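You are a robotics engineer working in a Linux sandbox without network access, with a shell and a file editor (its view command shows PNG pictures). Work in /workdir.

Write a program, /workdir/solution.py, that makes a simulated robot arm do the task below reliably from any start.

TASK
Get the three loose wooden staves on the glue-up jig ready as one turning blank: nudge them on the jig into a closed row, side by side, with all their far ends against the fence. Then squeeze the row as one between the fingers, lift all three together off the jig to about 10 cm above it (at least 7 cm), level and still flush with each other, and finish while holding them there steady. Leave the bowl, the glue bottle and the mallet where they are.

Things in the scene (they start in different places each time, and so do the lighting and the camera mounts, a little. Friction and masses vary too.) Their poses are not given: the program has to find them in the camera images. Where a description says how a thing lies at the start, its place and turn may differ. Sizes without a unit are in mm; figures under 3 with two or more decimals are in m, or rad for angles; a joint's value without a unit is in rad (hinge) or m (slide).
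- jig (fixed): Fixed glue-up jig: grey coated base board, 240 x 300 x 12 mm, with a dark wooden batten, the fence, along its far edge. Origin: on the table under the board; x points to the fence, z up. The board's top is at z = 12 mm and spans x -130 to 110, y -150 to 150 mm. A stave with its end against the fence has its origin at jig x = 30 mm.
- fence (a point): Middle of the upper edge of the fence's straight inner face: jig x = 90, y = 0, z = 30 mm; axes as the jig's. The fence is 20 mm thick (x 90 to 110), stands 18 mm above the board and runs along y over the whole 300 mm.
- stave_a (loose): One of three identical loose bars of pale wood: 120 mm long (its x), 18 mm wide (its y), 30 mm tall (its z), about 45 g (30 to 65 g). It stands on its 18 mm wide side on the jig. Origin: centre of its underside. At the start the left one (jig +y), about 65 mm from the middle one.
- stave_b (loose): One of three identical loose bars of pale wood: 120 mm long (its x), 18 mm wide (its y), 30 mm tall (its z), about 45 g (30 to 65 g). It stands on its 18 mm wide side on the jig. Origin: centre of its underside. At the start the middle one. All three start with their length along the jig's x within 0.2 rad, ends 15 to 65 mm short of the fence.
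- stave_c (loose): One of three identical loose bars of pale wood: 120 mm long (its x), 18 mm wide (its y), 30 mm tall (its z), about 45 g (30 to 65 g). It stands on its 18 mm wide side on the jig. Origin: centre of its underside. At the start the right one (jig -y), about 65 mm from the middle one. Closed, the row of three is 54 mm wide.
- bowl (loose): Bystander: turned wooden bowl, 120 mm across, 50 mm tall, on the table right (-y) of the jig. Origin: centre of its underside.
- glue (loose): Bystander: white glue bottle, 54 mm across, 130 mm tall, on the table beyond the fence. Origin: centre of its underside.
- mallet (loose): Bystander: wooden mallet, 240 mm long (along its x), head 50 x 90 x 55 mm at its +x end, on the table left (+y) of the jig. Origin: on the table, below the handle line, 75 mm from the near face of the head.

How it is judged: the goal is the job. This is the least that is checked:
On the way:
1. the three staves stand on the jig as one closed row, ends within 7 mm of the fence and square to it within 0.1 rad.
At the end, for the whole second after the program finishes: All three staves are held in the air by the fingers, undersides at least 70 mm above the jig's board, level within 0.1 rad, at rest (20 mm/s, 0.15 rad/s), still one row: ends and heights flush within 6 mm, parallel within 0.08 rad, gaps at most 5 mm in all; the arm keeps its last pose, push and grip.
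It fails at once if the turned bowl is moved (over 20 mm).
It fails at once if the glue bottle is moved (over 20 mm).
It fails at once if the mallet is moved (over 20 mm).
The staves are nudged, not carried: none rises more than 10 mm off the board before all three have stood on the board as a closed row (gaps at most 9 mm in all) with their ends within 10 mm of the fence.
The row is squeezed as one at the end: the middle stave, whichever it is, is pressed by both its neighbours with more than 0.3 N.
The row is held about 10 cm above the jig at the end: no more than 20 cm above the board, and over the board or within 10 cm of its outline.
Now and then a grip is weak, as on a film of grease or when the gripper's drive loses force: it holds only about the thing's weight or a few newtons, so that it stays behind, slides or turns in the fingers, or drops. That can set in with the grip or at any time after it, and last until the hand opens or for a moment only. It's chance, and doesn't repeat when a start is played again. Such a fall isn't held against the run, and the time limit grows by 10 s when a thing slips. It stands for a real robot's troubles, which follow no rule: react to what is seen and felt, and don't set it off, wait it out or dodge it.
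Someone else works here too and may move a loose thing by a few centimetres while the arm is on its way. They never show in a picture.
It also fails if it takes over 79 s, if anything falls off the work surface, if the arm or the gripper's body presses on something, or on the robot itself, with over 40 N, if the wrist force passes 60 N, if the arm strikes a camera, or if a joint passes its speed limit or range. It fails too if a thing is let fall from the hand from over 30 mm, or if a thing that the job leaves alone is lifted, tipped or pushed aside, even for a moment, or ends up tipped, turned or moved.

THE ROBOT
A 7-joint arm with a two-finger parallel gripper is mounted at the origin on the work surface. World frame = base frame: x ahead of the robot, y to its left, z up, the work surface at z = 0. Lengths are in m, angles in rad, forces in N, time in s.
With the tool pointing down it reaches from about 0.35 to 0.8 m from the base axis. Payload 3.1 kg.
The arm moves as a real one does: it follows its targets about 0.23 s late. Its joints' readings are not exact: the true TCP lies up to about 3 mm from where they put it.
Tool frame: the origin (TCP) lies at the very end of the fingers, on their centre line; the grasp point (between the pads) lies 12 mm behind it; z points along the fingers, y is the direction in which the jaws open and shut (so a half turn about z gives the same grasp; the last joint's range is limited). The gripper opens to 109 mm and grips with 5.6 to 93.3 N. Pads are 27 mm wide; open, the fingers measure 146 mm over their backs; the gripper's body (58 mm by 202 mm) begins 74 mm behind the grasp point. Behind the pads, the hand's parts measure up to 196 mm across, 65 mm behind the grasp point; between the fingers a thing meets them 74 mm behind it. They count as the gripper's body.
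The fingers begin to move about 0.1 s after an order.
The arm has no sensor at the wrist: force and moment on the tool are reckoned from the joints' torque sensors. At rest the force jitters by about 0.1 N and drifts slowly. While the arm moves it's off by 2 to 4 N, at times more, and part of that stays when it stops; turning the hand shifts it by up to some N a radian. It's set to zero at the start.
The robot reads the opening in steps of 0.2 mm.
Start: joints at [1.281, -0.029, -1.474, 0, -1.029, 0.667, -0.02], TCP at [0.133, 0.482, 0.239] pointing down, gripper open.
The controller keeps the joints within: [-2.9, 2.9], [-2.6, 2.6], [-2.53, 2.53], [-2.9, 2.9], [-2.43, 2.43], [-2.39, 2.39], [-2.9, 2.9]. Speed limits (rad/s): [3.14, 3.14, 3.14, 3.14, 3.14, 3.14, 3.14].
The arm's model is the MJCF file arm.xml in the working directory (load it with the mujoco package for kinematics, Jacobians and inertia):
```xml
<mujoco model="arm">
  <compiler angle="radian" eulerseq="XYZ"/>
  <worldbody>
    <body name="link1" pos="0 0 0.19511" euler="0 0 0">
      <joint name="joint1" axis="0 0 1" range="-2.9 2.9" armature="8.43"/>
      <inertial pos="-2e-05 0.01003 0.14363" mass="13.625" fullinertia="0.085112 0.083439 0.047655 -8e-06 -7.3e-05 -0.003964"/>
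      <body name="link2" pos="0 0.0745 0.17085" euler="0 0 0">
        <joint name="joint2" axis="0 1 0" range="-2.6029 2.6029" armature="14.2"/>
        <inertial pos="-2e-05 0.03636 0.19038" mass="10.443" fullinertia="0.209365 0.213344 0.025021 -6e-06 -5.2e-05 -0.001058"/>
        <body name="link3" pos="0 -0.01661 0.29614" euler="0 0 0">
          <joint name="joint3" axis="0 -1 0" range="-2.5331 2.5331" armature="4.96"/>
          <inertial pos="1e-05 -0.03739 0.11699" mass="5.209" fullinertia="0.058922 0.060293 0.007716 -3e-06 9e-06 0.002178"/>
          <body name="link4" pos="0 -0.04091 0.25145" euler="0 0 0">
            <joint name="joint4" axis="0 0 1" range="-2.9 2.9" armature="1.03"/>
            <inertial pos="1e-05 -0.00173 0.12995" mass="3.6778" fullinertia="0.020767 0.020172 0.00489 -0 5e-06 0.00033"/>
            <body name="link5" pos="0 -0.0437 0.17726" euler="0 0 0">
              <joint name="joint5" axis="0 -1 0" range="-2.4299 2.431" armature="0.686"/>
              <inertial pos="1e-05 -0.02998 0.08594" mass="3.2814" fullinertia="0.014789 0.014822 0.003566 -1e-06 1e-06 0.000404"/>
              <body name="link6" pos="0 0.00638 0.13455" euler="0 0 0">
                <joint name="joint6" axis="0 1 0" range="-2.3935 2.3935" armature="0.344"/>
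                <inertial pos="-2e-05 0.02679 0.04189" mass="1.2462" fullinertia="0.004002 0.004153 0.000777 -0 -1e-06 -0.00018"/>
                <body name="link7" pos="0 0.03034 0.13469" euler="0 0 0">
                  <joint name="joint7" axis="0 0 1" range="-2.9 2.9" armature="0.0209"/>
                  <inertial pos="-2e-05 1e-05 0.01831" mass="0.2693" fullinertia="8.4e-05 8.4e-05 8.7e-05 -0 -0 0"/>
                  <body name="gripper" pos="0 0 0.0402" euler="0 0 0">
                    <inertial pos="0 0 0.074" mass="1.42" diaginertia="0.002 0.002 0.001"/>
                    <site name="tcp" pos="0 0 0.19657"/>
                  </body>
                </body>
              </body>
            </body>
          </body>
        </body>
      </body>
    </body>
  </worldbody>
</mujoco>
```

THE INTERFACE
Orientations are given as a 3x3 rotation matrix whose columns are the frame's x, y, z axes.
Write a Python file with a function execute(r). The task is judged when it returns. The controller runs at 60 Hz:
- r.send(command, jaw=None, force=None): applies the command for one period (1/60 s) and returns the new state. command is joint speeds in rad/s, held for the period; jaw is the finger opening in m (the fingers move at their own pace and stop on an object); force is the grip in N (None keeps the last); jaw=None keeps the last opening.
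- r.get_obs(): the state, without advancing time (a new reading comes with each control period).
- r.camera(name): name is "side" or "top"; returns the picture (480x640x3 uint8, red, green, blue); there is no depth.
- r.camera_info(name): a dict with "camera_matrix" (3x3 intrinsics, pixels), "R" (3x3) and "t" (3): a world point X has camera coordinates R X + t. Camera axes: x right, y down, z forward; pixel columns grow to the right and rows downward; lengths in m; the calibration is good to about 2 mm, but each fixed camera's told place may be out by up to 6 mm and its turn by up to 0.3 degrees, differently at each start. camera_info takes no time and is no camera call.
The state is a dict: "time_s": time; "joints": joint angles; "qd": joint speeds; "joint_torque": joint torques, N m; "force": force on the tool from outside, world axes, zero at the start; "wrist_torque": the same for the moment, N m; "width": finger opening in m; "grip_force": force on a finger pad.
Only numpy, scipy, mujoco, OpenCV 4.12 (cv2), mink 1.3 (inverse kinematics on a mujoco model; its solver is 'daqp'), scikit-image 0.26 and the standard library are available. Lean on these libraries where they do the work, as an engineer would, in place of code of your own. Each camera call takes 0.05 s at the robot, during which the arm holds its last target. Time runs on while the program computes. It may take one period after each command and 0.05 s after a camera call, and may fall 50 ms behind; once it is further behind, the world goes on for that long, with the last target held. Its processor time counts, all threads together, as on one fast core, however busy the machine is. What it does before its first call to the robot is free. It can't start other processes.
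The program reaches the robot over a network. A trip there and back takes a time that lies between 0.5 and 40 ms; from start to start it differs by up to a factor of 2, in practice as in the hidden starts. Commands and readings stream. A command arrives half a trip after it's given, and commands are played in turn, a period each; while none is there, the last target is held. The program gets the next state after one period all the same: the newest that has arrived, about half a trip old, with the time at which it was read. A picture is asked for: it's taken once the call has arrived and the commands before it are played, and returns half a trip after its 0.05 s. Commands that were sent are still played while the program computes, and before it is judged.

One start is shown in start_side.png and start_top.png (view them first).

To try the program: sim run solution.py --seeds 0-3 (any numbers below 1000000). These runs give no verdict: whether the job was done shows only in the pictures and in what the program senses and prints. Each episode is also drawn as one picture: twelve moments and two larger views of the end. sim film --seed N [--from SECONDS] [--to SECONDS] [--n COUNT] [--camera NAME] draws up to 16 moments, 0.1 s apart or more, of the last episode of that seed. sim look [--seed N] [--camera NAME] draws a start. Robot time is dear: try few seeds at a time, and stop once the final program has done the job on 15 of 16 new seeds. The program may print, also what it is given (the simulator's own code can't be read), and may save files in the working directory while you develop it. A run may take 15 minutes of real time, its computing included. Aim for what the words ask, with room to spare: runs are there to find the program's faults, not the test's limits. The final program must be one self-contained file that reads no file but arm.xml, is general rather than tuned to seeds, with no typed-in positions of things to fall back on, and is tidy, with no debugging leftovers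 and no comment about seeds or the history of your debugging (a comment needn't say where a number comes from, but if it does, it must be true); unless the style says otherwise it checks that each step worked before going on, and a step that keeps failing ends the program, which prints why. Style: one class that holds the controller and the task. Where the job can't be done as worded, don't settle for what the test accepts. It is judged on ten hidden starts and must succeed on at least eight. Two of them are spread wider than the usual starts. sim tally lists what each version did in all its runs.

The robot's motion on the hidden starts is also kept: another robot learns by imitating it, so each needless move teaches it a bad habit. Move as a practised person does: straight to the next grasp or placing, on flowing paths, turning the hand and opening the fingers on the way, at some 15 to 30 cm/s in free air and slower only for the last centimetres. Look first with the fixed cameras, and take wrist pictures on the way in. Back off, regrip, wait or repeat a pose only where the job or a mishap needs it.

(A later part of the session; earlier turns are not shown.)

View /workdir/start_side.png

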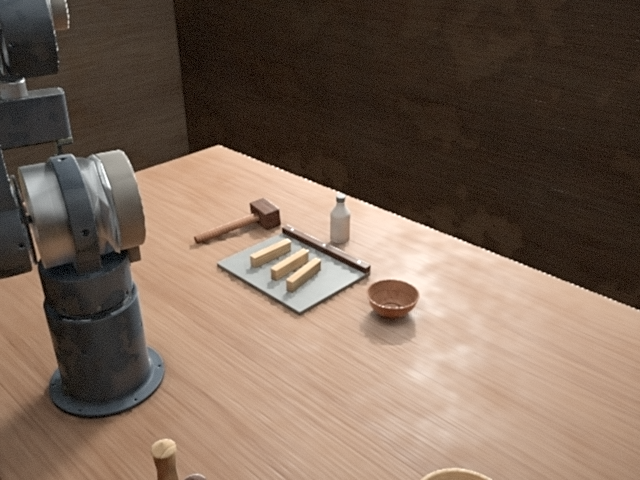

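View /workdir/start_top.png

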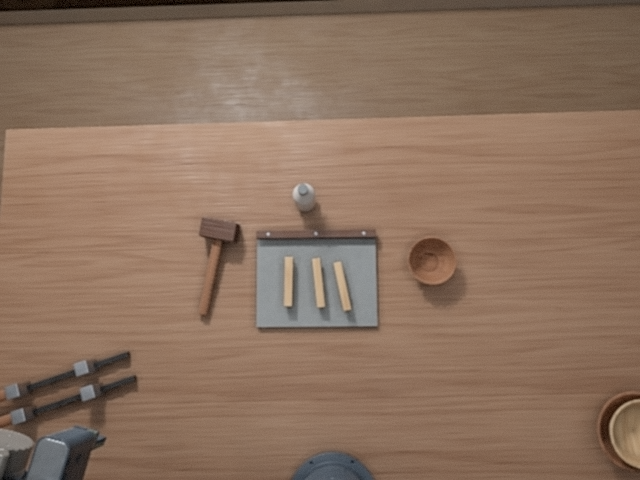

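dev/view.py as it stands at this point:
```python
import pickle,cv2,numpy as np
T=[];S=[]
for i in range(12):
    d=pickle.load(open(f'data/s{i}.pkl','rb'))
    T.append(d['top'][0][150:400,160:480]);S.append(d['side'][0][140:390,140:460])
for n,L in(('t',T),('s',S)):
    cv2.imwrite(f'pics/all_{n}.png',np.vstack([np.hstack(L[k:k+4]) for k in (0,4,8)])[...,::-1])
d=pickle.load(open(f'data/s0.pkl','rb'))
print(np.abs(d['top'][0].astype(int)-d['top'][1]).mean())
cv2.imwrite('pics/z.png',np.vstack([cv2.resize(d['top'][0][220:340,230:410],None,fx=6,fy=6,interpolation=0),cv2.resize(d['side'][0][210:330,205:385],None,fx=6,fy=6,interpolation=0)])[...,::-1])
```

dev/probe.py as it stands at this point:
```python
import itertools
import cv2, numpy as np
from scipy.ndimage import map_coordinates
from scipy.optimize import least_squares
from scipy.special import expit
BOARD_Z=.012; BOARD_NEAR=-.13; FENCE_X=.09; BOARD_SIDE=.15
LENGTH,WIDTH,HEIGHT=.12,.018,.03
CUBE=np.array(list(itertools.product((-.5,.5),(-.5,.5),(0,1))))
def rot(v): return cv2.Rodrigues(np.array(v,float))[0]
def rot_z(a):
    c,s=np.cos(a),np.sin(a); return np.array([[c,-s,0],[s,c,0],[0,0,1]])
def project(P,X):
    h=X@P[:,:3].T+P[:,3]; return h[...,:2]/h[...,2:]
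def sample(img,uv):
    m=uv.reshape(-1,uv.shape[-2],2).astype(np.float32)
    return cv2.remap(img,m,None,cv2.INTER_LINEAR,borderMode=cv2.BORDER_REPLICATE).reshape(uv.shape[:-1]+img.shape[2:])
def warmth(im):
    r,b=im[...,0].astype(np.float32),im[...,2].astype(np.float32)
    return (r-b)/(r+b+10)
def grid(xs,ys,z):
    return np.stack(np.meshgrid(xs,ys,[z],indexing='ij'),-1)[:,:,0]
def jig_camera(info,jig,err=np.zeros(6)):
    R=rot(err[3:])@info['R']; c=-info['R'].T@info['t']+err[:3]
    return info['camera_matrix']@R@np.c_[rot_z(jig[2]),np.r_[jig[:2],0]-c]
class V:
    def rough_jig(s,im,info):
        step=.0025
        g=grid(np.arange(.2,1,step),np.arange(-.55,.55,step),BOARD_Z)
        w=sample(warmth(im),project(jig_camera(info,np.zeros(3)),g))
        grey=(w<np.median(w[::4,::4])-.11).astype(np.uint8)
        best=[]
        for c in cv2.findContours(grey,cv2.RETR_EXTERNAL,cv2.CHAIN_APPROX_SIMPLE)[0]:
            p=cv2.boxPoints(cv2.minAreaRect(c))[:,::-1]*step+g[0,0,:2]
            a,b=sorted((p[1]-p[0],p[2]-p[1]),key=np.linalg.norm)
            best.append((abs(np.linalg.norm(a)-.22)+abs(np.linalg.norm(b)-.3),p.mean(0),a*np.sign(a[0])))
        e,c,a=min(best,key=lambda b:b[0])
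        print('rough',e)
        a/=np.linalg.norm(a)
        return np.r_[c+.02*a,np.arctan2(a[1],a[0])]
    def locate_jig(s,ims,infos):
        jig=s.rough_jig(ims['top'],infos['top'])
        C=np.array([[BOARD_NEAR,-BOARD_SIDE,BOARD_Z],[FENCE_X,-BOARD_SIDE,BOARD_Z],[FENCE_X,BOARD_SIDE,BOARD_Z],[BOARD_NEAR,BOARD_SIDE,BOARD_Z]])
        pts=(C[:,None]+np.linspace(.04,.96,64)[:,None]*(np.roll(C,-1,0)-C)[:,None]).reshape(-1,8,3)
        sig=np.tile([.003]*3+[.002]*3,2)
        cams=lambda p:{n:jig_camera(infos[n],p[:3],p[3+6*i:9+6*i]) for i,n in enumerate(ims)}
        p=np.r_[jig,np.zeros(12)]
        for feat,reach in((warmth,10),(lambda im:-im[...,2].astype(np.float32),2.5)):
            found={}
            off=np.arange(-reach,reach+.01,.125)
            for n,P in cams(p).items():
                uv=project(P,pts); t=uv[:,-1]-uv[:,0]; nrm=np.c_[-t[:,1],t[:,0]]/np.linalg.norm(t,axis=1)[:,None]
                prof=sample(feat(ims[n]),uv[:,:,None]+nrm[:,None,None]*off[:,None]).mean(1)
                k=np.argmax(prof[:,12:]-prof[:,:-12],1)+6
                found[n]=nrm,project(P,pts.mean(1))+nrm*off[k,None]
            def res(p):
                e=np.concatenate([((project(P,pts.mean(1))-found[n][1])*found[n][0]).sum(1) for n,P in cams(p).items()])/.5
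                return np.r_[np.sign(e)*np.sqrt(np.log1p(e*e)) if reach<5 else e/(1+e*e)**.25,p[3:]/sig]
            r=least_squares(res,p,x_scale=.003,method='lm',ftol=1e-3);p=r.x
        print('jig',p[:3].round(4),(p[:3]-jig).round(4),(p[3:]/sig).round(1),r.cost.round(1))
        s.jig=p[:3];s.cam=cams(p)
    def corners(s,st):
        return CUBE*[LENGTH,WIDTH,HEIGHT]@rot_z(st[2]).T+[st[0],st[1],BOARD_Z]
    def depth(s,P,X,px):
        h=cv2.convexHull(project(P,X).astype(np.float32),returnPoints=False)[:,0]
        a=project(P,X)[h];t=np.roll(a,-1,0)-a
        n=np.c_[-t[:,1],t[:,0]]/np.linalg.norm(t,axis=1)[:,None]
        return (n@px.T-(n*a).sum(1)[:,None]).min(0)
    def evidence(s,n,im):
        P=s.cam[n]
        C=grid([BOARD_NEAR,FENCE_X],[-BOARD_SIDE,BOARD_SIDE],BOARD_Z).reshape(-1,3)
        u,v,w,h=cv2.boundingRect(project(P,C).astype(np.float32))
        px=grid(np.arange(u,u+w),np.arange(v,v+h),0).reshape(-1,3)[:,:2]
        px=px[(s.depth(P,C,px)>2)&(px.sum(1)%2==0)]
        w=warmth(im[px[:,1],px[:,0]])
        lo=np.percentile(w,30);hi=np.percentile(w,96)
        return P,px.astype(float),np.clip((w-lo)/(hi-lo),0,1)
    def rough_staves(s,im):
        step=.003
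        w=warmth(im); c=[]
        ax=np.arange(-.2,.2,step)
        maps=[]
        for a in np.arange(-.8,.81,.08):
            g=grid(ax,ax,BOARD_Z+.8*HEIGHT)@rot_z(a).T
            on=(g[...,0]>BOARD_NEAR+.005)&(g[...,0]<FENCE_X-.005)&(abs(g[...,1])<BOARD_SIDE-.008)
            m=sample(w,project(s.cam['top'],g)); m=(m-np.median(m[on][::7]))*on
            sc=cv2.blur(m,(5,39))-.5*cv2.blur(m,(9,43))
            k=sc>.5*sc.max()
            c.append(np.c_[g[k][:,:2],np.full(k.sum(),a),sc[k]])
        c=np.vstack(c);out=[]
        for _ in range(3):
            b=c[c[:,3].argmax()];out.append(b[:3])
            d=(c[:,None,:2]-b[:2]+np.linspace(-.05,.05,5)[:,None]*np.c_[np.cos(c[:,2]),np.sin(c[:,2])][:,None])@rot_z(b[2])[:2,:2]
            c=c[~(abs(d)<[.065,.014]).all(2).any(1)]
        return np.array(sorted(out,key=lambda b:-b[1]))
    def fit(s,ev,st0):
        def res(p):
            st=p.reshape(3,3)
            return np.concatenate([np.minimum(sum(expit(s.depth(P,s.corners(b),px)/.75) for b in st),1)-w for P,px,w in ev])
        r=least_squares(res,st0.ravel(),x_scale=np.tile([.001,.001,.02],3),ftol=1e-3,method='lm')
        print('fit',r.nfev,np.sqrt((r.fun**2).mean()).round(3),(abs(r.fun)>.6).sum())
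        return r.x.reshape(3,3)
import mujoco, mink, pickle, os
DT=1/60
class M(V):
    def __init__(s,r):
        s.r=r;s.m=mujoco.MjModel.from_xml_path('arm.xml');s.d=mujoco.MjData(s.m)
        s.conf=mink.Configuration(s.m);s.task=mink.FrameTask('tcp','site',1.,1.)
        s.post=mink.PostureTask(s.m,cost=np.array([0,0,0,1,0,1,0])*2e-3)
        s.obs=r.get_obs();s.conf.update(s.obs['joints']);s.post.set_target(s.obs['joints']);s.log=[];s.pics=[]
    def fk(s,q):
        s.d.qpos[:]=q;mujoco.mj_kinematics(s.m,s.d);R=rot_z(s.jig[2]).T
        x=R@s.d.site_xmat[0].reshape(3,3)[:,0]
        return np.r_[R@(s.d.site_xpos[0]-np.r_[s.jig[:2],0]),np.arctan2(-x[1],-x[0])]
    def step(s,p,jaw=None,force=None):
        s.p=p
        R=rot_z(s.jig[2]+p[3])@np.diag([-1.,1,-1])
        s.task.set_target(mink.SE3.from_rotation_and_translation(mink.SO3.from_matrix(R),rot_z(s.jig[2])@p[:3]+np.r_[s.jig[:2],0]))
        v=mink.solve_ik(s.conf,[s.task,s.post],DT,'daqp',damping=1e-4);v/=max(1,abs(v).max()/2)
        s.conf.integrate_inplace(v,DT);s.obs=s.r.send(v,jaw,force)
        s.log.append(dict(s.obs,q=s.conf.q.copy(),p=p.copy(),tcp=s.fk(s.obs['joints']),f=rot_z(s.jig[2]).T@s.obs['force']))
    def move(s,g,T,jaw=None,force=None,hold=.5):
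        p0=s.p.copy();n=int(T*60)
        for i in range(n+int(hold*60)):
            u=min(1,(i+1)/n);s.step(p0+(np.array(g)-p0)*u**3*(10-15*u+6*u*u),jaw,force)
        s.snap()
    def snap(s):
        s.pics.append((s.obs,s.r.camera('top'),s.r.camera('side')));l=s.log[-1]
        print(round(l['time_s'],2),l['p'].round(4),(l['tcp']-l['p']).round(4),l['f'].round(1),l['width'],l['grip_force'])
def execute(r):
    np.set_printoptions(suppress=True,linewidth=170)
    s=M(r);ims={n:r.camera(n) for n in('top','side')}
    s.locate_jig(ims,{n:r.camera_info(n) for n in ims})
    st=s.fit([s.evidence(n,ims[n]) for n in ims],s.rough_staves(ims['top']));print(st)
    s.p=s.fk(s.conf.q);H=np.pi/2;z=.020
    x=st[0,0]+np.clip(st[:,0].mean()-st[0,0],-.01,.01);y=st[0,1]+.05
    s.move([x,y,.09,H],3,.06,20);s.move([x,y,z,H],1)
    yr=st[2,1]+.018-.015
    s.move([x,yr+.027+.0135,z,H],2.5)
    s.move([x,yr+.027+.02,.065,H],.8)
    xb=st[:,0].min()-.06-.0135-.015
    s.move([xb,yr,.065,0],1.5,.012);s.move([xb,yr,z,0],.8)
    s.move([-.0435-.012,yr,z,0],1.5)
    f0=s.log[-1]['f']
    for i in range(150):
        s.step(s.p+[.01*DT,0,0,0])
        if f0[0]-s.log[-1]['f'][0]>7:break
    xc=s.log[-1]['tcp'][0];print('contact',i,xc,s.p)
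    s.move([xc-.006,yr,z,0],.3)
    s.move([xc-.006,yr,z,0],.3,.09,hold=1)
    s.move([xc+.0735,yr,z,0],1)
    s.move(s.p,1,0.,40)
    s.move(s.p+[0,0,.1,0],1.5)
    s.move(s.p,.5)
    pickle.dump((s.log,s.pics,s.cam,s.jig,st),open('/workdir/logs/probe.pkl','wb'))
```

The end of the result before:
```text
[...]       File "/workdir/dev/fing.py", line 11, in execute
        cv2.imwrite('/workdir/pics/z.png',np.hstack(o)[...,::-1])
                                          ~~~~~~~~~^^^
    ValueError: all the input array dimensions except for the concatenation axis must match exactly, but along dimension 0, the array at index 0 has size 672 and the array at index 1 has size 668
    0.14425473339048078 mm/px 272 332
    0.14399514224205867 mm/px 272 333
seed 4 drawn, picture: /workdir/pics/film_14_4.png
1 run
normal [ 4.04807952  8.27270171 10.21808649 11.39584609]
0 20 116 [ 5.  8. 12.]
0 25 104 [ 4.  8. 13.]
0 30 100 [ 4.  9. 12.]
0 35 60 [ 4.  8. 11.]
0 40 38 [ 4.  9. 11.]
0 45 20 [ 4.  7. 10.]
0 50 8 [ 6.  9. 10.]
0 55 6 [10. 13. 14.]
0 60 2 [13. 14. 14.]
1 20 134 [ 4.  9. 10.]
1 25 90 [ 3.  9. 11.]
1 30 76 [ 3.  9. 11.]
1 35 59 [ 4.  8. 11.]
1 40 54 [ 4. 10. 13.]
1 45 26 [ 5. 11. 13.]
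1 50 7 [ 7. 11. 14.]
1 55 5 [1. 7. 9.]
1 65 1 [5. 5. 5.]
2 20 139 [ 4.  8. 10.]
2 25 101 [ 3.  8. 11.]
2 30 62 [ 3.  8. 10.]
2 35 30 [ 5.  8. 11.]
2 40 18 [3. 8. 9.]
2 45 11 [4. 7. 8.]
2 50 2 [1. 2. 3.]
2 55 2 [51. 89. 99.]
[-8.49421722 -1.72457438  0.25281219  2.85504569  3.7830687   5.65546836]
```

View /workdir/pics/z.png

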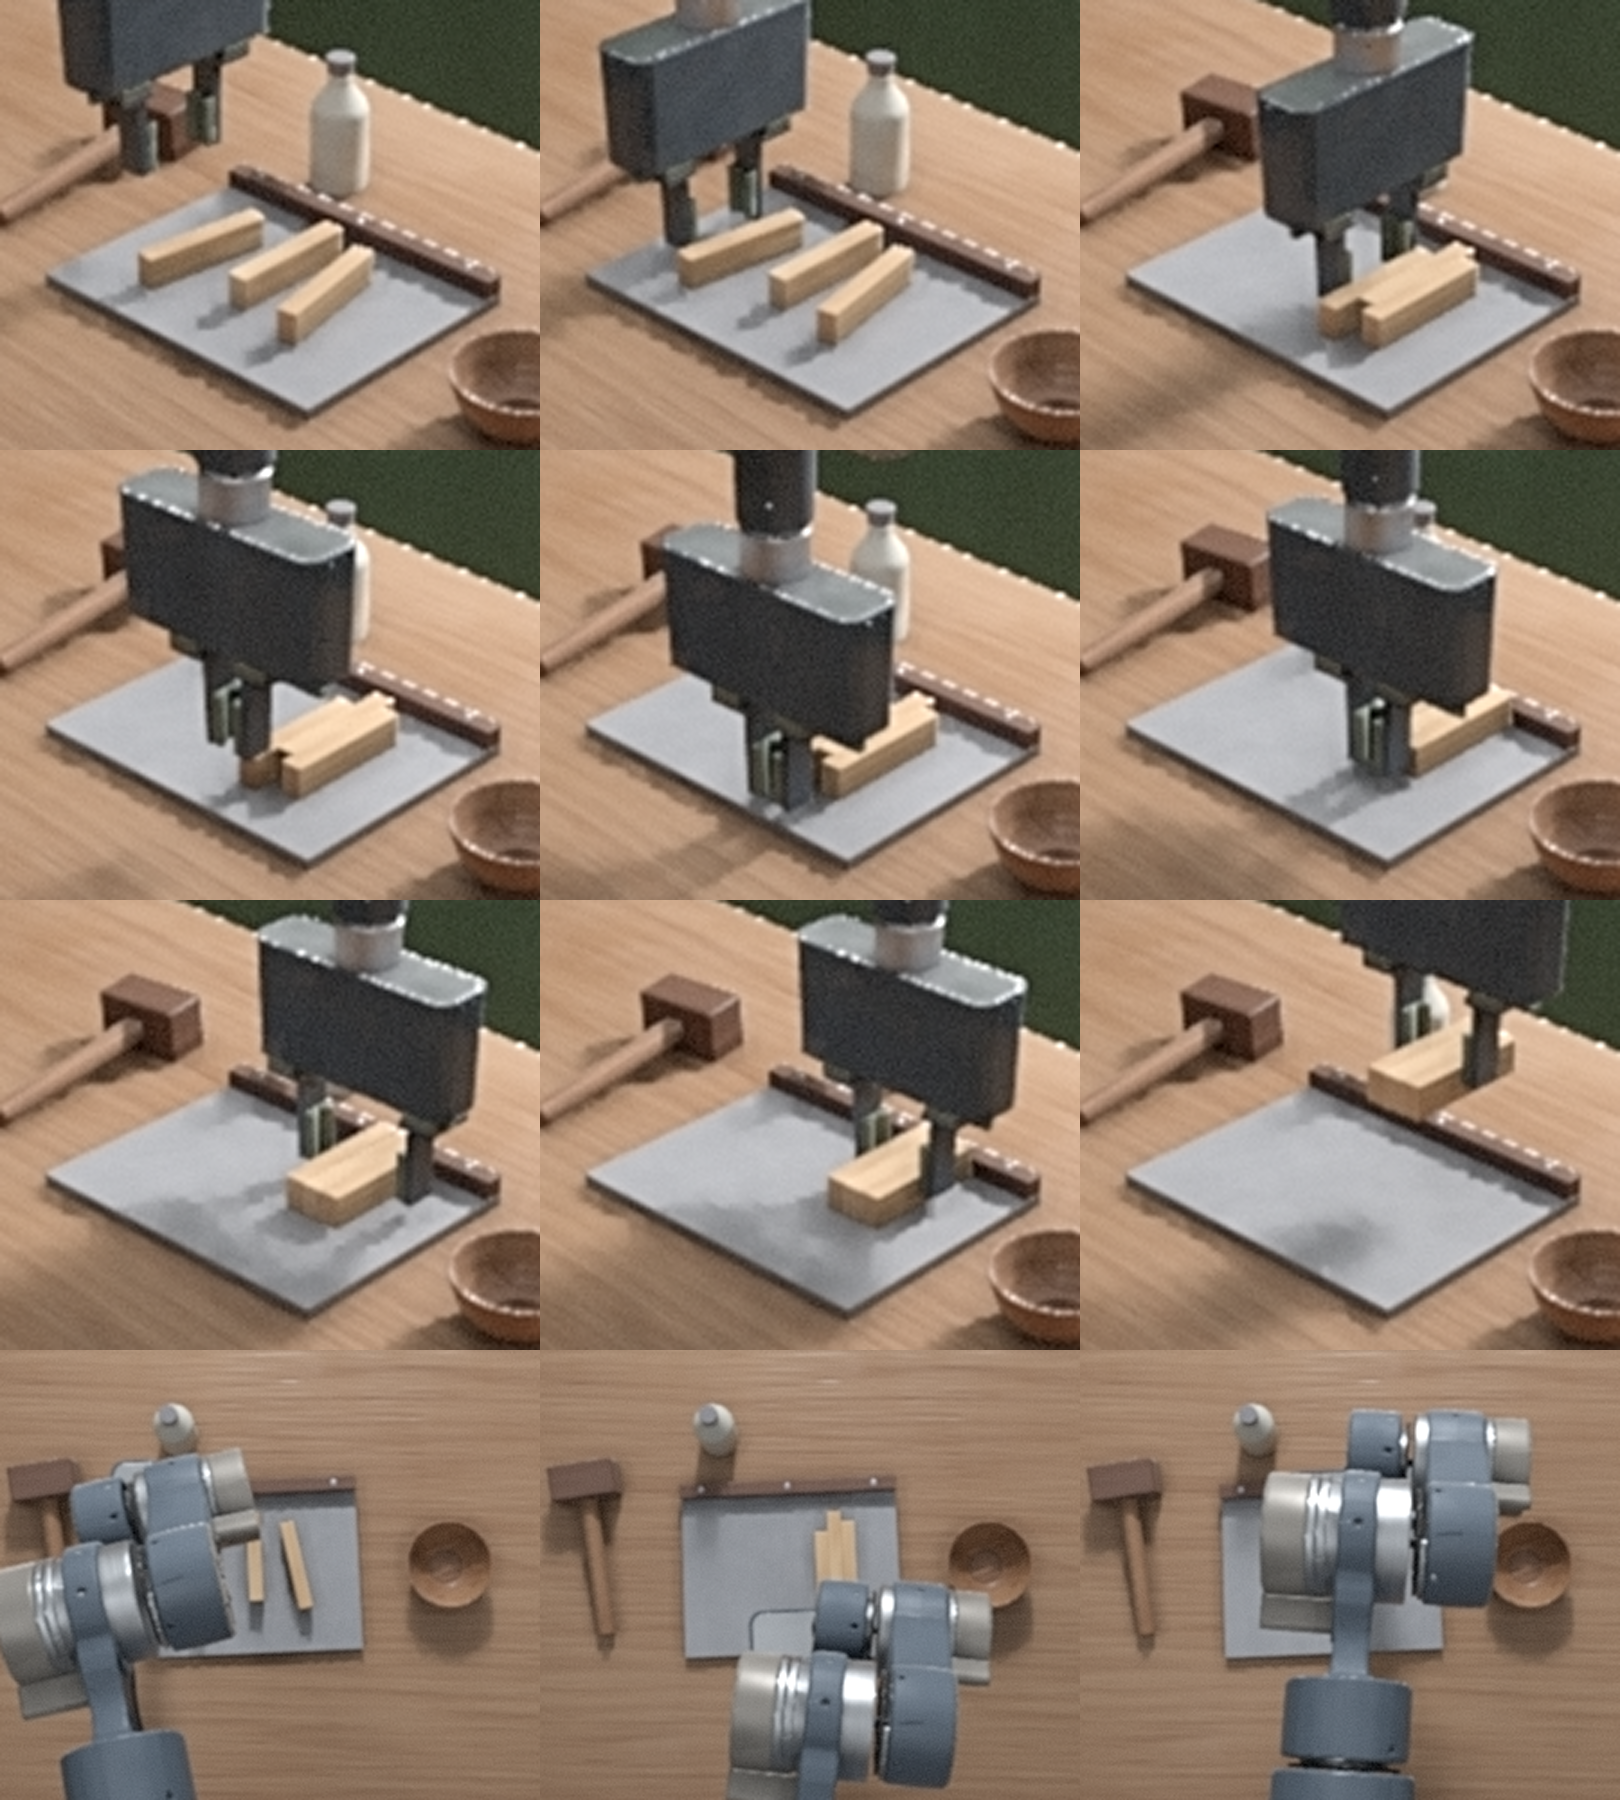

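```bash
cd /workdir; sim film --seed 4 --camera top --from 3.0 --to 4.9 --n 2 | tee /tmp/o; python -c "
import cv2,re,numpy as np
im=cv2.imread(re.search(r'/workdir\S+png',open('/tmp/o').read())[0]);print(im.shape);h,w=im.shape[:2];w//=2
cv2.imwrite('pics/z.png',np.hstack([cv2.resize(im[int(h*.65):,k+int(w*.28):k+int(w*.57)],(742,672),interpolation=2) for k in (0,w)]))"
```

View /workdir/pics/z.png

```text
picture: /workdir/pics/part_0_4.png
(450, 1200, 3)
```

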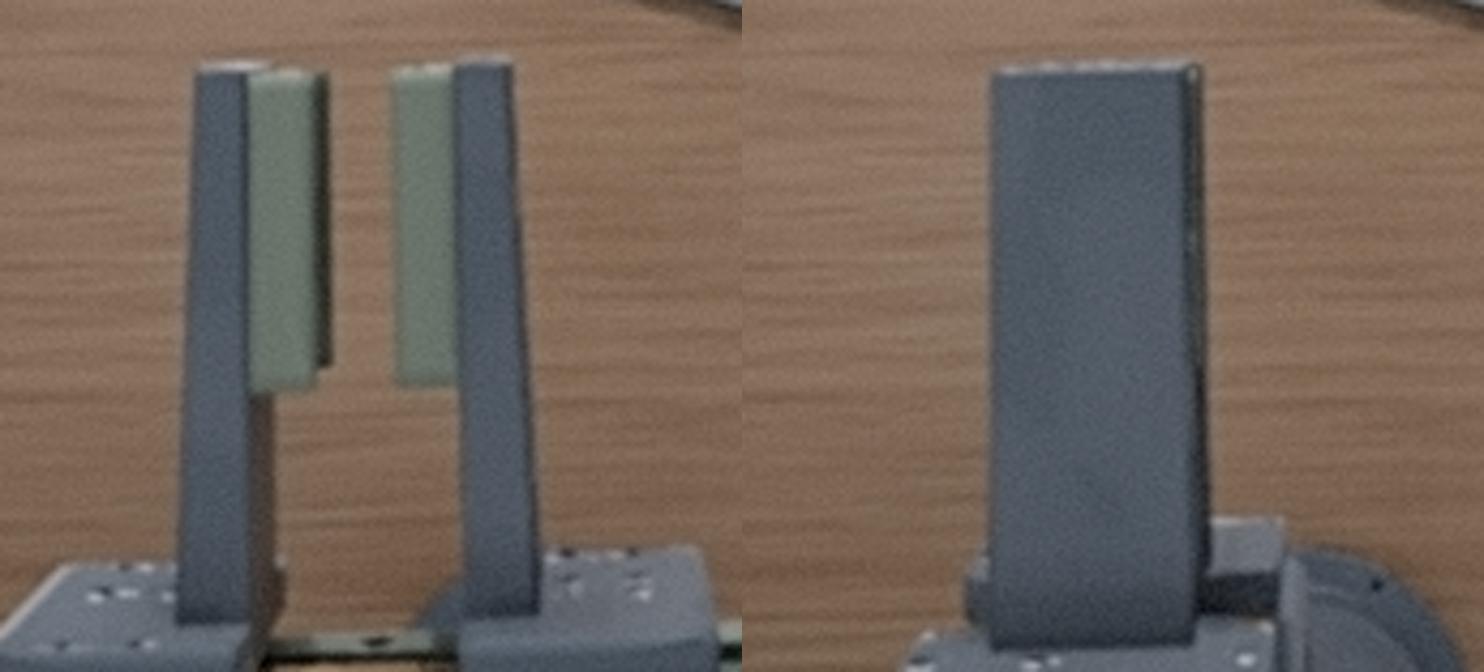

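```bash
cd /workdir; cat > solution.py <<'E'
"""Nudge three staves into a row against the jig's fence, then lift them as one.

The sides of the spread fingers sweep the staves together and square them. The
nearly shut fingers then push all three ends until the fence is felt, open,
slide up along the row, squeeze it at its middle and lift it.

All poses are in the jig's frame. A stave is (x, y, yaw). The hand always points
down and is (x, y, z, yaw), with the jaws across the staves at yaw 0.
"""
import itertools

import cv2
import mink
import mujoco
import numpy as np
from scipy.optimize import least_squares
from scipy.special import expit

# Scene
BOARD_Z, BOARD_NEAR, BOARD_SIDE, FENCE_X = 0.012, -0.130, 0.150, 0.090
BOARD = np.array([[BOARD_NEAR, -BOARD_SIDE, BOARD_Z], [FENCE_X, -BOARD_SIDE, BOARD_Z],
                  [FENCE_X, BOARD_SIDE, BOARD_Z], [BOARD_NEAR, BOARD_SIDE, BOARD_Z]])
LENGTH, WIDTH, HEIGHT = 0.120, 0.018, 0.030
UPRIGHT, TOPPLED = (LENGTH, WIDTH, HEIGHT), (LENGTH, HEIGHT, WIDTH)
ROW_WIDTH = 3 * WIDTH
SEATED_X = FENCE_X - LENGTH / 2
UNIT_BOX = np.array(list(itertools.product((-0.5, 0.5), (-0.5, 0.5), (0, 1))))

# Robot
DT = 1 / 60
START_JOINTS = np.array([1.281, -0.029, -1.474, 0, -1.029, 0.667, -0.02])
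PAD_HALF, FINGER_THICKNESS = 0.0135, 0.0185
MAX_JOINT_SPEED = 2.2

# Motion
TRAVEL, HOP, PUSH, DESCEND, TOUCH = 0.28, 0.15, 0.08, 0.07, 0.02  # speeds, m/s
TURN_SPEED = 1.7
RAMP_TICKS = 22
WORK_Z = BOARD_Z + 0.0065
CLEAR_Z = BOARD_Z + HEIGHT + 0.022
STANDOFF = 0.018  # from a finger coming down to the nearest stave
LIFT = np.array([-0.010, 0, 0.100, 0])  # leans back a little to leave the fence cleanly
PUSH_JAW = 0.012  # each finger bears on the ends of two staves
STRADDLE_JAW = 0.086
GRIP_FORCE, TOUCH_FORCE, BUMP_FORCE = 40.0, 5.0, 14.0
ATTEMPTS = 4


def rot_z(angle):
    c, s = np.cos(angle), np.sin(angle)
    return np.array([[c, -s, 0], [s, c, 0], [0, 0, 1]])


def grid(xs, ys, z):
    """Points of a level grid, shaped (len(xs), len(ys), 3)."""
    return np.stack(np.meshgrid(xs, ys, [z], indexing="ij"), -1)[:, :, 0]


def stave_corners(stave, size=UPRIGHT):
    return UNIT_BOX * size @ rot_z(stave[2]).T + [stave[0], stave[1], BOARD_Z]


def projection(info, jig, error=np.zeros(6)):
    """3x4 matrix from the jig's frame to pixels, with a shift and turn of the camera."""
    turn = cv2.Rodrigues(error[3:])[0] @ info["R"]
    centre = -info["R"].T @ info["t"] + error[:3]
    return info["camera_matrix"] @ turn @ np.c_[rot_z(jig[2]), np.r_[jig[:2], 0] - centre]


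def project(camera, points):
    rays = points @ camera[:, :3].T + camera[:, 3]
    return rays[..., :2] / rays[..., 2:]


def sample(image, pixels):
    """Bilinear lookup at an array of (column, row) positions."""
    table = pixels.reshape(-1, pixels.shape[-2], 2).astype(np.float32)
    values = cv2.remap(image, table, None, cv2.INTER_LINEAR, borderMode=cv2.BORDER_REPLICATE)
    return values.reshape(pixels.shape[:-1] + image.shape[2:])


def normals(directions):
    return directions[..., ::-1] * [-1, 1] / np.linalg.norm(directions, axis=-1, keepdims=True)


def inside(camera, corners, pixels):
    """How far pixels lie within a convex body's outline; negative outside it."""
    seen = project(camera, corners)
    hull = seen[cv2.convexHull(seen.astype(np.float32), returnPoints=False)[:, 0]]
    inward = normals(np.roll(hull, -1, 0) - hull)
    return (inward @ pixels.T - (inward * hull).sum(1)[:, None]).min(0)


def warmth(image):
    """Red against blue: high on wood, low on the grey board, in light or shade."""
    red, blue = image[..., 0].astype(np.float32), image[..., 2].astype(np.float32)
    return (red - blue) / (cv2.GaussianBlur(red + blue, (0, 0), 1.2) + 10)


class BlankMaker:
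    """The controller and the task. A step that goes wrong raises RuntimeError."""

    def __init__(self, robot):
        self.robot = robot
        self.model = mujoco.MjModel.from_xml_path("arm.xml")
        self.measured = mink.Configuration(self.model)
        self.commanded = mink.Configuration(self.model, START_JOINTS)
        self.tool_task = mink.FrameTask("tcp", "site", position_cost=1.0, orientation_cost=1.0)
        self.posture_task = mink.PostureTask(self.model, 2e-3 * np.array([0, 0, 0, 1, 0, 1, 0]))
        self.posture_task.set_target(START_JOINTS)
        self.limits = [mink.ConfigurationLimit(self.model, min_distance_from_limits=0.08)]
        self.obs = robot.get_obs()
        self.jaw = self.obs["width"]
        self.path = np.zeros((0, 4))  # steps of the hand still to be sent, one per period
        self.target = None  # hand pose last sent
        self.jig = None  # (x, y, yaw) in the world
        self.cameras = None
        self.backdrop = None  # side picture without the hand in it
        self.staves = None  # left to right

    # ---------------------------------------------------------------- task

    def run(self):
        for attempt in range(ATTEMPTS):
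            try:
                if self.staves is None:
                    self.survey()
                else:
                    self.recover()
                if not self.row_closed():
                    self.close_row()
                if not self.row_seated():
                    self.push_to_fence()
                self.squeeze()
                self.lift()
                print("Done: the three staves are held as one row above the jig.")
                return
            except RuntimeError as fault:
                reason = fault
                print(f"Attempt {attempt + 1} stopped at {self.obs['time_s']:.1f} s: {reason}.")
        print(f"Giving up: {reason}.")

    def row_closed(self):
        spread = self.staves[0, 1] - self.staves[2, 1]
        return spread < 2 * WIDTH + 0.005 and np.abs(self.staves[:, 2]).max() < 0.08

    def row_seated(self):
        return self.row_closed() and np.abs(self.staves[:, 0] - SEATED_X).max() < 0.0045

    def close_row(self):
        """Sweep the left stave into the other two with the sides of the spread fingers."""
        for _ in range(2):
            if self.staggered() or not self.come_down(self.sweep_start, unless=self.staggered):
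                self.advance_straggler()
            else:
                break
        else:
            self.come_down(self.sweep_start)
        x, _, z, yaw = self.goal()
        _, last_y, last_yaw = self.staves[2]
        follow_through = 0.010 + 0.045 * abs(last_yaw)  # turns the last stave square
        row_y = max(last_y - follow_through, WIDTH - BOARD_SIDE) + WIDTH
        self.move([x, row_y + ROW_WIDTH / 2 + PAD_HALF, z, yaw], PUSH)
        self.settle()
        felt_y = self.hand()[1] - PAD_HALF - ROW_WIDTH / 2
        self.staves[:, 1] = felt_y + WIDTH * np.array([1, 0, -1])
        self.staves[:, 2] = 0
        self.look()
        if not self.row_closed():
            raise RuntimeError("the sweep did not close the row")
        self.shift_jig(0, felt_y - self.staves[:, 1].mean())

    def staggered(self):
        """Whether the staves overlap too little lengthwise to push each other square."""
        x = self.staves[:, 0]
        return np.abs(np.diff(x)).max() > 0.055 or abs(x[1:].mean() - x[0]) > 0.048

    def advance_straggler(self):
        """Nudge the rearmost stave up towards the others."""
        self.come_down(lambda: self.push_start(self.staves[self.staves[:, 0].argmin(), None]))
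        _, y, z, yaw = self.goal()
        x = self.staves[:, 0].max() - 0.025
        self.move([x - LENGTH / 2 - PAD_HALF, y, z, yaw], PUSH)
        self.settle()
        self.staves[self.staves[:, 0].argmin(), 0] = x
        self.look()

    def push_to_fence(self):
        """Push the three near ends together until the fence stops them."""
        if not self.come_down(lambda: self.push_start(self.staves),
                              unless=lambda: not self.row_closed()):
            raise RuntimeError("the row has come apart")
        _, y, z, yaw = self.goal()
        expected = FENCE_X - LENGTH - PAD_HALF
        self.move([expected - 0.008, y, z, yaw], PUSH)
        free = self.force()[0]
        touched = self.move([expected + 0.022, y, z, yaw], TOUCH, until=lambda: (
            free - self.force()[0] > TOUCH_FORCE and self.hand_speed() < TOUCH / 2))
        contact = self.hand()[0]
        self.move([contact - 0.006, y, z, yaw], PUSH)
        self.wait(lambda: self.hand()[0] < contact - 0.001)
        if not touched or abs(contact - expected) > 0.015:
            raise RuntimeError("the fence was not felt where it was seen")
        self.shift_jig(contact - expected, 0)
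        self.staves[:, 0] = SEATED_X

    def squeeze(self):
        """Bring the open fingers to the middle of the row and close them on it."""
        grasp = np.array([SEATED_X, self.staves[:, 1].mean(), WORK_Z, 0])
        self.open_jaw()
        if self.goal()[2] > WORK_Z + 0.002:
            self.move([*grasp[:2], self.goal()[2], 0], HOP)
            self.move(grasp, DESCEND)
        else:
            self.move(grasp, HOP)
        self.settle(0.006)
        self.look()
        if not self.row_seated():
            raise RuntimeError("the row does not stand closed against the fence")
        self.jaw = 0.0
        if not self.wait(self.row_gripped, ticks=4):
            raise RuntimeError(f"no firm grip on the row ({self.grip_report()})")

    def lift(self):
        """Raise the row, feeling the grip all the way, and see that it hangs true."""
        grasp, grasp_z = self.goal(), self.hand()[2]
        lost = self.move(grasp + LIFT, HOP, until=self.grip_lost) or self.settle(until=self.grip_lost)
        if not lost:
            sag, tilt = self.held_row_error(self.hand()[2] - grasp_z)
            self.tick()
            if sag < 0.005 and abs(tilt) < 0.07 and self.row_gripped():
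                return
        reason = (f"the grip gave way ({self.grip_report()})" if lost else
                  f"the row slid {sag * 1000:.0f} mm and turned {tilt:.2f} rad in the fingers")
        self.set_down(grasp)
        raise RuntimeError(reason)

    def set_down(self, grasp):
        """Lower whatever is still between the fingers until the board takes it."""
        free = self.force()[2]

        def landed():
            return self.force()[2] - free > TOUCH_FORCE or self.obs["width"] < WIDTH / 2

        place = grasp - [0.002, 0, 0, 0]
        above = np.r_[place[:2], min(self.hand()[2], place[2] + 0.025), place[3]]
        if not (self.move(above, HOP, until=landed) or self.move(place, 2 * TOUCH, until=landed)):
            self.settle(until=landed)

    def recover(self):
        """Let go and find the staves again, clearing the top camera's view if need be."""
        if self.jaw == 0.0:
            self.open_jaw()
            self.settle()
            if self.track() and self.row_seated():
                return
        bearing = np.arctan2(self.jig[1], self.jig[0]) + 0.65
        aside = rot_z(-self.jig[2]) @ (rot_z(bearing) @ [0.5, 0, 0.16] - np.r_[self.jig[:2], 0])
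        self.rise()
        self.move([*aside, np.pi / 2], TRAVEL)
        self.settle(0.02)
        self.survey()

    def sweep_start(self):
        """Hand (x, y, yaw) and opening that put both fingers beside the left stave."""
        left_x = self.staves[0, 0]
        x = left_x + np.clip(self.staves[:, 0].mean() - left_x, -0.008, 0.008)
        x = min(x, 0.010)  # keeps the gripper's body on this side of the glue bottle
        y = max(stave_corners(stave)[:, 1].max() for stave in self.staves) + STANDOFF + PAD_HALF
        return np.array([x, y, np.pi / 2]), 2 * min(0.040, 0.047 - abs(x - left_x))

    def push_start(self, staves):
        """Hand (x, y, yaw) and opening that put the fingers behind these staves' near ends."""
        x = self.staves[:, 0].min() - LENGTH / 2 - STANDOFF - PAD_HALF
        y = np.mean(staves[:, 1] - LENGTH / 2 * np.sin(staves[:, 2]))
        return np.array([x, y, 0]), PUSH_JAW

    def come_down(self, plan, unless=lambda: False):
        """Go to where plan() says, and look that the spot still holds before descending.

        Returns False, with the hand still up, if the look makes unless() true.
        """
        self.rise()
        for _ in range(ATTEMPTS):
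            spot, self.jaw = plan()
            hover = np.insert(spot, 2, CLEAR_Z)
            way = hover - self.goal()
            distance = np.linalg.norm(way[:2])
            if self.goal()[1] > BOARD_SIDE + 0.05:  # stays well above the mallet
                self.move(hover - way * 0.03 / distance + [0, 0, 0.03, 0], TRAVEL)
            self.move(hover, HOP)
            self.finish_path()
            self.look()
            if unless():
                return False
            if np.linalg.norm(plan()[0] - spot) < 0.007:
                self.move(np.insert(spot, 2, WORK_Z), DESCEND)
                return True
        raise RuntimeError("the staves keep moving")

    def rise(self):
        """Take the fingers up above the staves, drawing away from the face they pushed."""
        x, y, z, yaw = self.goal()
        if z < CLEAR_Z - 0.001:
            self.move([x - 0.008 * np.cos(yaw), y + 0.008 * np.sin(yaw), CLEAR_Z, yaw], HOP)

    # ------------------------------------------------------------- gripper

    def open_jaw(self):
        self.jaw = STRADDLE_JAW
        if not self.wait(lambda: self.obs["width"] > ROW_WIDTH + 0.010):
            raise RuntimeError("the fingers did not open")

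    def row_gripped(self):
        return abs(self.obs["width"] - ROW_WIDTH) < 0.002 and self.obs["grip_force"] > GRIP_FORCE / 2

    def grip_lost(self):
        return not self.row_gripped()

    def grip_report(self):
        return f"{self.obs['width'] * 1000:.1f} mm, {self.obs['grip_force']:.1f} N"

    # -------------------------------------------------------------- motion

    def tool_pose(self, configuration):
        tool = configuration.get_transform_frame_to_world("tcp", "site")
        to_jig = rot_z(-self.jig[2])
        forward = -to_jig @ tool.rotation().as_matrix()[:, 0]
        return np.r_[to_jig @ (tool.translation() - np.r_[self.jig[:2], 0]),
                     np.arctan2(forward[1], forward[0])]

    def hand(self):
        self.measured.update(self.obs["joints"])
        return self.tool_pose(self.measured)

    def hand_speed(self):
        self.measured.update(self.obs["joints"])
        return np.linalg.norm(self.measured.get_frame_jacobian("tcp", "site")[:3] @ self.obs["qd"])

    def force(self):
        return rot_z(-self.jig[2]) @ self.obs["force"]

    def goal(self):
        return self.target + self.path.sum(0)

    def shift_jig(self, dx, dy):
        """Correct the arm's idea of the jig's place from a contact, without moving."""
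        self.jig[:2] += rot_z(self.jig[2])[:2, :2] @ [dx, dy]
        self.target[:2] -= [dx, dy]

    def tick(self):
        """Send one period of the path, or hold still if there is none left."""
        self.target = self.target + self.path[:1].sum(0)
        self.path = self.path[1:]
        turn = mink.SO3.from_matrix(rot_z(self.jig[2] + self.target[3]) @ np.diag([-1.0, 1, -1]))
        place = rot_z(self.jig[2]) @ self.target[:3] + np.r_[self.jig[:2], 0]
        self.tool_task.set_target(mink.SE3.from_rotation_and_translation(turn, place))
        speeds = mink.solve_ik(self.commanded, [self.tool_task, self.posture_task], DT, "daqp",
                               damping=1e-4, limits=self.limits)
        speeds /= max(1.0, np.abs(speeds).max() / MAX_JOINT_SPEED)
        self.commanded.integrate_inplace(speeds, DT)
        self.obs = self.robot.send(speeds, self.jaw, GRIP_FORCE)

    def move(self, goal, speed, until=None):
        """Go straight to goal; returns True if until() stopped the hand early.

        Returns as the braking begins, so that the next move blends in round the corner.
        """
        way = np.asarray(goal) - self.goal()
        ticks = 1 + int(max(np.linalg.norm(way[:3]) / speed, abs(way[3]) / TURN_SPEED) / DT)
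        profile = np.convolve(np.ones(ticks), np.hanning(RAMP_TICKS + 1))
        steps = np.outer(profile / profile.sum(), way)
        steps[:len(self.path)] += self.path
        self.path = steps
        return self.follow(lambda: len(self.path) <= RAMP_TICKS, until)

    def finish_path(self):
        self.follow(lambda: not len(self.path))

    def settle(self, tolerance=0.002, until=None):
        """Finish the path and let the lagging arm catch up with its target."""
        deadline = self.obs["time_s"] + len(self.path) * DT + 0.5
        return self.follow(lambda: not len(self.path) and (
            np.linalg.norm((self.hand() - self.target)[:3]) < tolerance
            or self.obs["time_s"] > deadline), until)

    def follow(self, done, until=None):
        """Play the path until done(); stop short on until() or on an unexpected force."""
        while not done():
            if until and until():
                self.halt()
                return True
            self.tick()
            if np.linalg.norm(self.force()) > (2 if until else 1) * BUMP_FORCE:
                self.halt()
                self.wait(lambda: np.linalg.norm(self.force()) < BUMP_FORCE / 2)
                raise RuntimeError("the hand ran into something")
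        return False

    def halt(self):
        """Drop the path and bring the target back to where the hand is now."""
        self.path = np.tile((self.hand() - self.target) / 6, (6, 1))

    def wait(self, condition, ticks=1, timeout=1.5):
        """Run on until condition() has held for some periods; False on a timeout."""
        held = 0
        for _ in range(int(timeout / DT)):
            self.tick()
            held = held + 1 if condition() else 0
            if held == ticks:
                return True
        return False

    # -------------------------------------------------------------- vision

    def survey(self):
        """Find the staves from scratch with both cameras, and the jig the first time."""
        images = {name: self.robot.camera(name) for name in ("top", "side")}
        warm = {name: warmth(image) for name, image in images.items()}
        if self.jig is None:
            self.locate_jig(images, warm)
            self.target = self.tool_pose(self.commanded)
            self.backdrop = images["side"]
        views = [self.board_view(name, warm[name]) for name in images]
        self.staves, misfit = self.fit_staves(views, self.rough_staves(warm["top"]))
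        for index in range(3):
            sizes = [TOPPLED if i == index else UPRIGHT for i in range(3)]
            if np.sum(self.misfit(views, self.staves, sizes) ** 2) < 0.9 * np.sum(misfit ** 2):
                raise RuntimeError("a stave has toppled and cannot be nudged upright")

    def look(self):
        if not self.track():
            raise RuntimeError("the staves are not where they should be")

    def track(self):
        """Update the staves from the side camera; False if they don't explain the picture."""
        view = self.board_view("side", warmth(self.robot.camera("side")))
        self.staves, misfit = self.fit_staves([view], self.follow_jumps(view))
        return np.sum(np.abs(misfit) > 0.7) < 25

    def rough_jig(self, warm, info):
        """The jig's pose from the grey rectangle of the board's size in the top picture."""
        step = 0.0025
        table = grid(np.arange(0.2, 1.0, step), np.arange(-0.55, 0.55, step), BOARD_Z)
        plan = sample(warm, project(projection(info, np.zeros(3)), table))
        grey, wood = np.percentile(plan[::4, ::4], [2, 50])
        mask = (plan < grey + 0.4 * (wood - grey)).astype(np.uint8)
        for contour in cv2.findContours(mask, cv2.RETR_EXTERNAL, cv2.CHAIN_APPROX_SIMPLE)[0]:
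            corners = cv2.boxPoints(cv2.minAreaRect(contour))[:, ::-1] * step + table[0, 0, :2]
            sides = sorted(np.diff(corners[:3], axis=0), key=np.linalg.norm)
            if np.abs(np.linalg.norm(sides, axis=1) - np.ptp(BOARD, axis=0)[:2]).max() < 0.035:
                ahead = sides[0] * np.sign(sides[0][0]) / np.linalg.norm(sides[0])
                return np.r_[corners.mean(0) - BOARD[:, 0].mean() * ahead, np.arctan2(ahead[1], ahead[0])]
        raise RuntimeError("the jig is not in sight")

    def locate_jig(self, images, warm):
        """Fit the jig's pose and both cameras' mounting errors to the board's edges."""
        infos = {name: self.robot.camera_info(name) for name in images}
        stretches = np.linspace(BOARD, np.roll(BOARD, -1, 0), 70, axis=1)[:, 3:-3].reshape(-1, 8, 3)
        middles = stretches.mean(1)
        mount_sigma = np.tile(np.repeat([0.003, 0.002], 3), 2)
        edges = {}

        def cameras(p):
            return {name: projection(infos[name], p[:3], error)
                    for name, error in zip(images, p[3:].reshape(2, 6))}

        def residuals(p):
            miss = 2 * np.concatenate([((project(camera, middles) - edges[name][0]) * edges[name][1]).sum(1)
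                                       for name, camera in cameras(p).items()])
            return np.r_[miss / (1 + miss ** 2) ** 0.3, p[3:] / mount_sigma]

        p = np.r_[self.rough_jig(warm["top"], infos["top"]), np.zeros(12)]
        sharp = {name: -image[..., 2].astype(np.float32) for name, image in images.items()}
        for feature, reach in ((warm, 11), (sharp, 2.5)):
            offsets = np.arange(-reach, reach + 0.01, 0.125)
            for name, camera in cameras(p).items():
                seen = project(camera, stretches)
                outward = normals(seen[:, -1] - seen[:, 0])
                across = seen[:, :, None] + outward[:, None, None] * offsets[:, None]
                profile = sample(feature[name], across).mean(1)
                steepest = np.argmax(profile[:, 12:] - profile[:, :-12], axis=1) + 6
                edges[name] = project(camera, middles) + outward * offsets[steepest, None], outward
            p = least_squares(residuals, p, x_scale=0.003, method="lm", ftol=1e-3).x
        self.jig, self.cameras = p[:3], cameras(p)

    def rough_staves(self, warm):
        """The three best bar-shaped patches of wood on the board, seen from above."""
        axis = np.arange(-0.2, 0.2, 0.003)
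        square = grid(axis, axis, BOARD_Z + 0.8 * HEIGHT)
        candidates = []
        for yaw in np.arange(-0.96, 0.97, 0.08):
            points = square @ rot_z(yaw).T
            on_board = ((points > BOARD[0] + 0.006) & (points < BOARD[2] - 0.006))[..., :2].all(-1)
            plan = sample(warm, project(self.cameras["top"], points))
            plan = (plan - np.median(plan[on_board][::7])) * on_board
            score = cv2.blur(plan, (5, 39)) - 0.5 * cv2.blur(plan, (9, 43))
            good = score > 0.5 * score.max()
            candidates.append(np.c_[points[good][:, :2], np.full(good.sum(), yaw), score[good]])
        candidates, staves = np.vstack(candidates), []
        while len(staves) < 3:
            if not len(candidates):
                raise RuntimeError("fewer than three staves are in sight on the jig")
            best = candidates[candidates[:, 3].argmax(), :3]
            staves.append(best)
            along = np.c_[np.cos(candidates[:, 2]), np.sin(candidates[:, 2])]
            spines = candidates[:, None, :2] + np.linspace(-0.05, 0.05, 5)[:, None] * along[:, None]
            local = (spines - best[:2]) @ rot_z(best[2])[:2, :2]
            candidates = candidates[~(np.abs(local) < [0.065, 0.014]).all(2).any(1)]
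        return np.array(staves)

    def board_view(self, name, warm):
        """(camera, pixels, how wooden each is from 0 to 1) where the hand leaves the board in view."""
        camera = self.cameras[name]
        u, v, width, height = cv2.boundingRect(project(camera, BOARD).astype(np.float32))
        pixels = np.mgrid[max(u, 0):min(u + width, warm.shape[1]),
                          max(v, 0):min(v + height, warm.shape[0])].reshape(2, -1).T
        pixels = pixels[pixels.sum(1) % 2 == 0]
        pixels = pixels[(inside(camera, BOARD, pixels) > 2) & ~self.behind_hand(camera, pixels)]
        values = warm[pixels[:, 1], pixels[:, 0]]
        grey, wood = np.percentile(values, [35, 95])
        return camera, pixels, np.clip((values - grey) / max(wood - grey, 0.08), 0, 1)

    def behind_hand(self, camera, pixels):
        """Which pixels the gripper's body, its sliders or its fingers may cover."""
        hand, width = self.hand(), self.obs["width"]
        finger = UNIT_BOX * [2 * PAD_HALF, FINGER_THICKNESS, 0.08] + [0, (width + FINGER_THICKNESS) / 2, 0]
        parts = (finger, finger * [1, -1, 1],
                 UNIT_BOX * [0.045, width + 0.090, 0.015] + [0, 0, 0.075],
                 UNIT_BOX * [0.058, 0.202, 0.120] + [0, 0, 0.086])
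        return np.any([inside(camera, part @ rot_z(hand[3]).T + hand[:3], pixels) > -3
                       for part in parts], axis=0)

    @staticmethod
    def cover(view, stave, size=UPRIGHT):
        """A stave's softly edged silhouette over a view's pixels."""
        camera, pixels, _ = view
        return expit(inside(camera, stave_corners(stave, size), pixels) / 0.75)

    def misfit(self, views, staves, sizes=(UPRIGHT,) * 3):
        return np.concatenate([
            np.max([self.cover(view, *stave) for stave in zip(staves, sizes)], axis=0) - view[2]
            for view in views])

    def fit_staves(self, views, guess):
        """Refine the staves' poses on their silhouettes; what is hidden stays as guessed."""
        sigma = np.tile([0.004, 0.004, 0.03], 3)

        def residuals(p):
            return np.r_[self.misfit(views, p.reshape(3, 3)), (p - guess.ravel()) / sigma]

        fit = least_squares(residuals, guess.ravel(), x_scale=sigma, ftol=3e-3, max_nfev=8)
        staves = fit.x.reshape(3, 3)
        return staves[np.argsort(-staves[:, 1])], fit.fun[:-len(sigma)]

    def follow_jumps(self, view):
        """The staves' poses, with any that has plainly jumped shifted to its new place."""
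        camera, pixels, wood = view
        axis = np.arange(-0.056, 0.057, 0.004)
        shifts = grid(axis, axis, 0).reshape(-1, 3)
        staves = self.staves.copy()
        corner = pixels.min(0) - 40
        columns, rows = (pixels - corner).T
        gain = np.zeros((rows.max() + 41, columns.max() + 41), np.float32)
        for _ in range(3):
            covers = np.array([self.cover(view, stave) for stave in staves])
            options = []
            for index, stave in enumerate(staves):
                gain[rows, columns] = (2 * wood - 1) * (1 - np.delete(covers, index, 0).max(0))
                corners = stave_corners(stave)
                outline = cv2.convexHull(np.round(project(camera, corners) - corner).astype(np.int32))
                u, v, width, height = cv2.boundingRect(outline)
                shape = cv2.fillConvexPoly(np.zeros((height, width), np.float32), outline - [u, v], 1)
                scores = cv2.filter2D(gain, -1, shape, anchor=(0, 0))
                centre = corners.mean(0)
                moved = project(camera, centre + shifts) - project(camera, centre) + [u, v]
                score = sample(scores, moved) - 400 * np.linalg.norm(shifts, axis=1)
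                options.append((score.max() - score[len(shifts) // 2], index, score.argmax()))
            benefit, index, best = max(options)
            if benefit < 8:
                break
            staves[index] += shifts[best]
        return staves

    def held_row_error(self, risen):
        """How far the lifted row has sunk and tilted in the fingers, from its edges."""
        image = self.robot.camera("side").astype(np.float32)
        camera, hand = self.cameras["side"], self.hand()
        centre = np.r_[hand[:2], BOARD_Z + HEIGHT / 2 + risen]
        corners = (UNIT_BOX - [0, 0, 0.5]) * [LENGTH, ROW_WIDTH, HEIGHT]
        facing = ((0, 1), (2, 3), (0, 2), (1, 3), (0, 4), (1, 5), (3, 7), (4, 5), (5, 7))
        stretches = np.vstack([
            np.linspace(corners[a], corners[b], 5 * round(np.linalg.norm(corners[a] - corners[b]) / 0.015) + 2)[1:-1]
            for a, b in facing]).reshape(-1, 5, 3)
        stretches = stretches[~self.behind_hand(camera, project(camera, centre + stretches.mean(1)))]
        errors = np.array(list(itertools.product(np.arange(-0.003, 0.0241, 0.001), np.arange(-0.3, 0.31, 0.02))))
        seen = project(camera, np.array([
            stretches @ cv2.Rodrigues(np.array([0, tilt, 0]))[0].T + centre - [0, 0, sag] for sag, tilt in errors]))
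        across = 0.7 * normals(seen[:, :, -1:] - seen[:, :, :1])
        contrast = [np.linalg.norm((sample(picture, seen + across) - sample(picture, seen - across)).mean(2), axis=-1)
                    for picture in (image, image - self.backdrop)]  # the backdrop's own edges don't count
        return errors[np.sqrt(np.minimum(*contrast)).sum(1).argmax()]


def execute(r):
    BlankMaker(r).run()
E
cat > dev/wrap.py <<'E'

# ---- dev harness: logs only
import pickle, os, time
class Dev(BlankMaker):
    def __init__(s,r):
        s.log=[];s.ev=[];s.last=None
        class R:
            send=staticmethod(r.send);get_obs=staticmethod(r.get_obs);camera_info=staticmethod(r.camera_info)
            @staticmethod
            def camera(n):
                im=r.camera(n);s.last=im;s.ev.append(dict(n=n,im=im,obs=s.obs,st=None if s.staves is None else s.staves.copy(),jig=None if s.jig is None else s.jig.copy()));return im
        super().__init__(R)
    def p(s,*a): print(f"{s.obs['time_s']:5.2f}",*a)
    def tick(s):
        super().tick();s.log.append(dict(s.obs,p=s.target.copy(),tcp=s.hand(),f=s.force(),jaw=s.jaw))
    def fit_staves(s,v,g):
        o=super().fit_staves(v,g);s.ev[-1]['kind']=len(v);s.p('fit',len(v),(o[0]*1000).round().astype(int).tolist(),int((abs(o[1])>.7).sum()));return o
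    def shift_jig(s,dx,dy): s.p('shift',round(dx*1e3,1),round(dy*1e3,1));super().shift_jig(dx,dy)
    def held_row_error(s,z):
        o=super().held_row_error(z);s.ev[-1]['risen']=z;s.p('held',round(z,4),np.round(o,3),s.grip_report());return o
def execute(r):
    s=Dev(r)
    try: s.run()
    finally:
        n=len(os.listdir('/workdir/logs'));print('log',n,'jig',s.jig.round(3))
        pickle.dump(dict(log=s.log,ev=s.ev,cam=s.cameras,info={c:r.camera_info(c) for c in('top','side')}),open(f'/workdir/logs/{n}.pkl','wb'))
E
cat solution.py dev/wrap.py > dev/run.py; sim run dev/run.py --seeds 0-1
```

```text
seed 0: ran (15.17 s, 0.11 s of it while the program computed)
  peaks (forces smoothed over 0.04 s; joint_speed as a share of its limit): {'wrist_N': 13.18, 'joint_speed': 0.52}
  printed:
     0.00 fit 2 [[5, 72, 91], [-9, 8, -192], [7, -74, -104]] 0
     2.84 fit 1 [[5, 70, 99], [-9, 6, -206], [7, -73, -105]] 0
     5.94 fit 1 [[3, -55, 4], [-7, -69, 2], [7, -87, -3]] 0
     5.94 shift 0.0 2.3
     7.63 fit 1 [[1, -58, 6], [-5, -71, 6], [5, -89, -3]] 0
    10.48 shift 1.9 0.0
    11.95 fit 1 [[30, -58, 5], [30, -71, 6], [30, -91, -3]] 0
    13.77 held 0.0983 [0. 0.] 53.8 mm, 39.9 N
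    Done: the three staves are held as one row above the jig.
    log 3 jig [ 0.489  0.    -0.339]
seed 1: ran (3.89 s, 0.12 s of it while the program computed)
  peaks (forces smoothed over 0.04 s; joint_speed as a share of its limit): {'wrist_N': 1.78, 'joint_speed': 0.41}
  printed:
     0.00 fit 2 [[-18, 65, -35], [-8, -7, 1], [-18, -57, -57]] 2
    Attempt 1 stopped at 0.0 s: a stave has toppled and cannot be nudged upright.
     1.40 fit 2 [[-18, 65, -35], [-8, -7, 3], [-19, -57, -24]] 4
    Attempt 2 stopped at 1.4 s: a stave has toppled and cannot be nudged upright.
     1.93 fit 2 [[-18, 65, -63], [-8, -7, 2], [-18, -57, -58]] 5
    Attempt 3 stopped at 1.9 s: a stave has toppled and cannot be nudged upright.
     2.45 fit 2 [[-18, 65, -35], [-8, -7, 2], [-18, -57, -57]] 4
    Attempt 4 stopped at 2.5 s: a stave has toppled and cannot be nudged upright.
    Giving up: a stave has toppled and cannot be nudged upright.
    log 2 jig [0.595 0.162 0.314]
seed 0 drawn, picture: /workdir/pics/film_16_0.png
seed 1 drawn, picture: /workdir/pics/film_16_1.png
2 run
```

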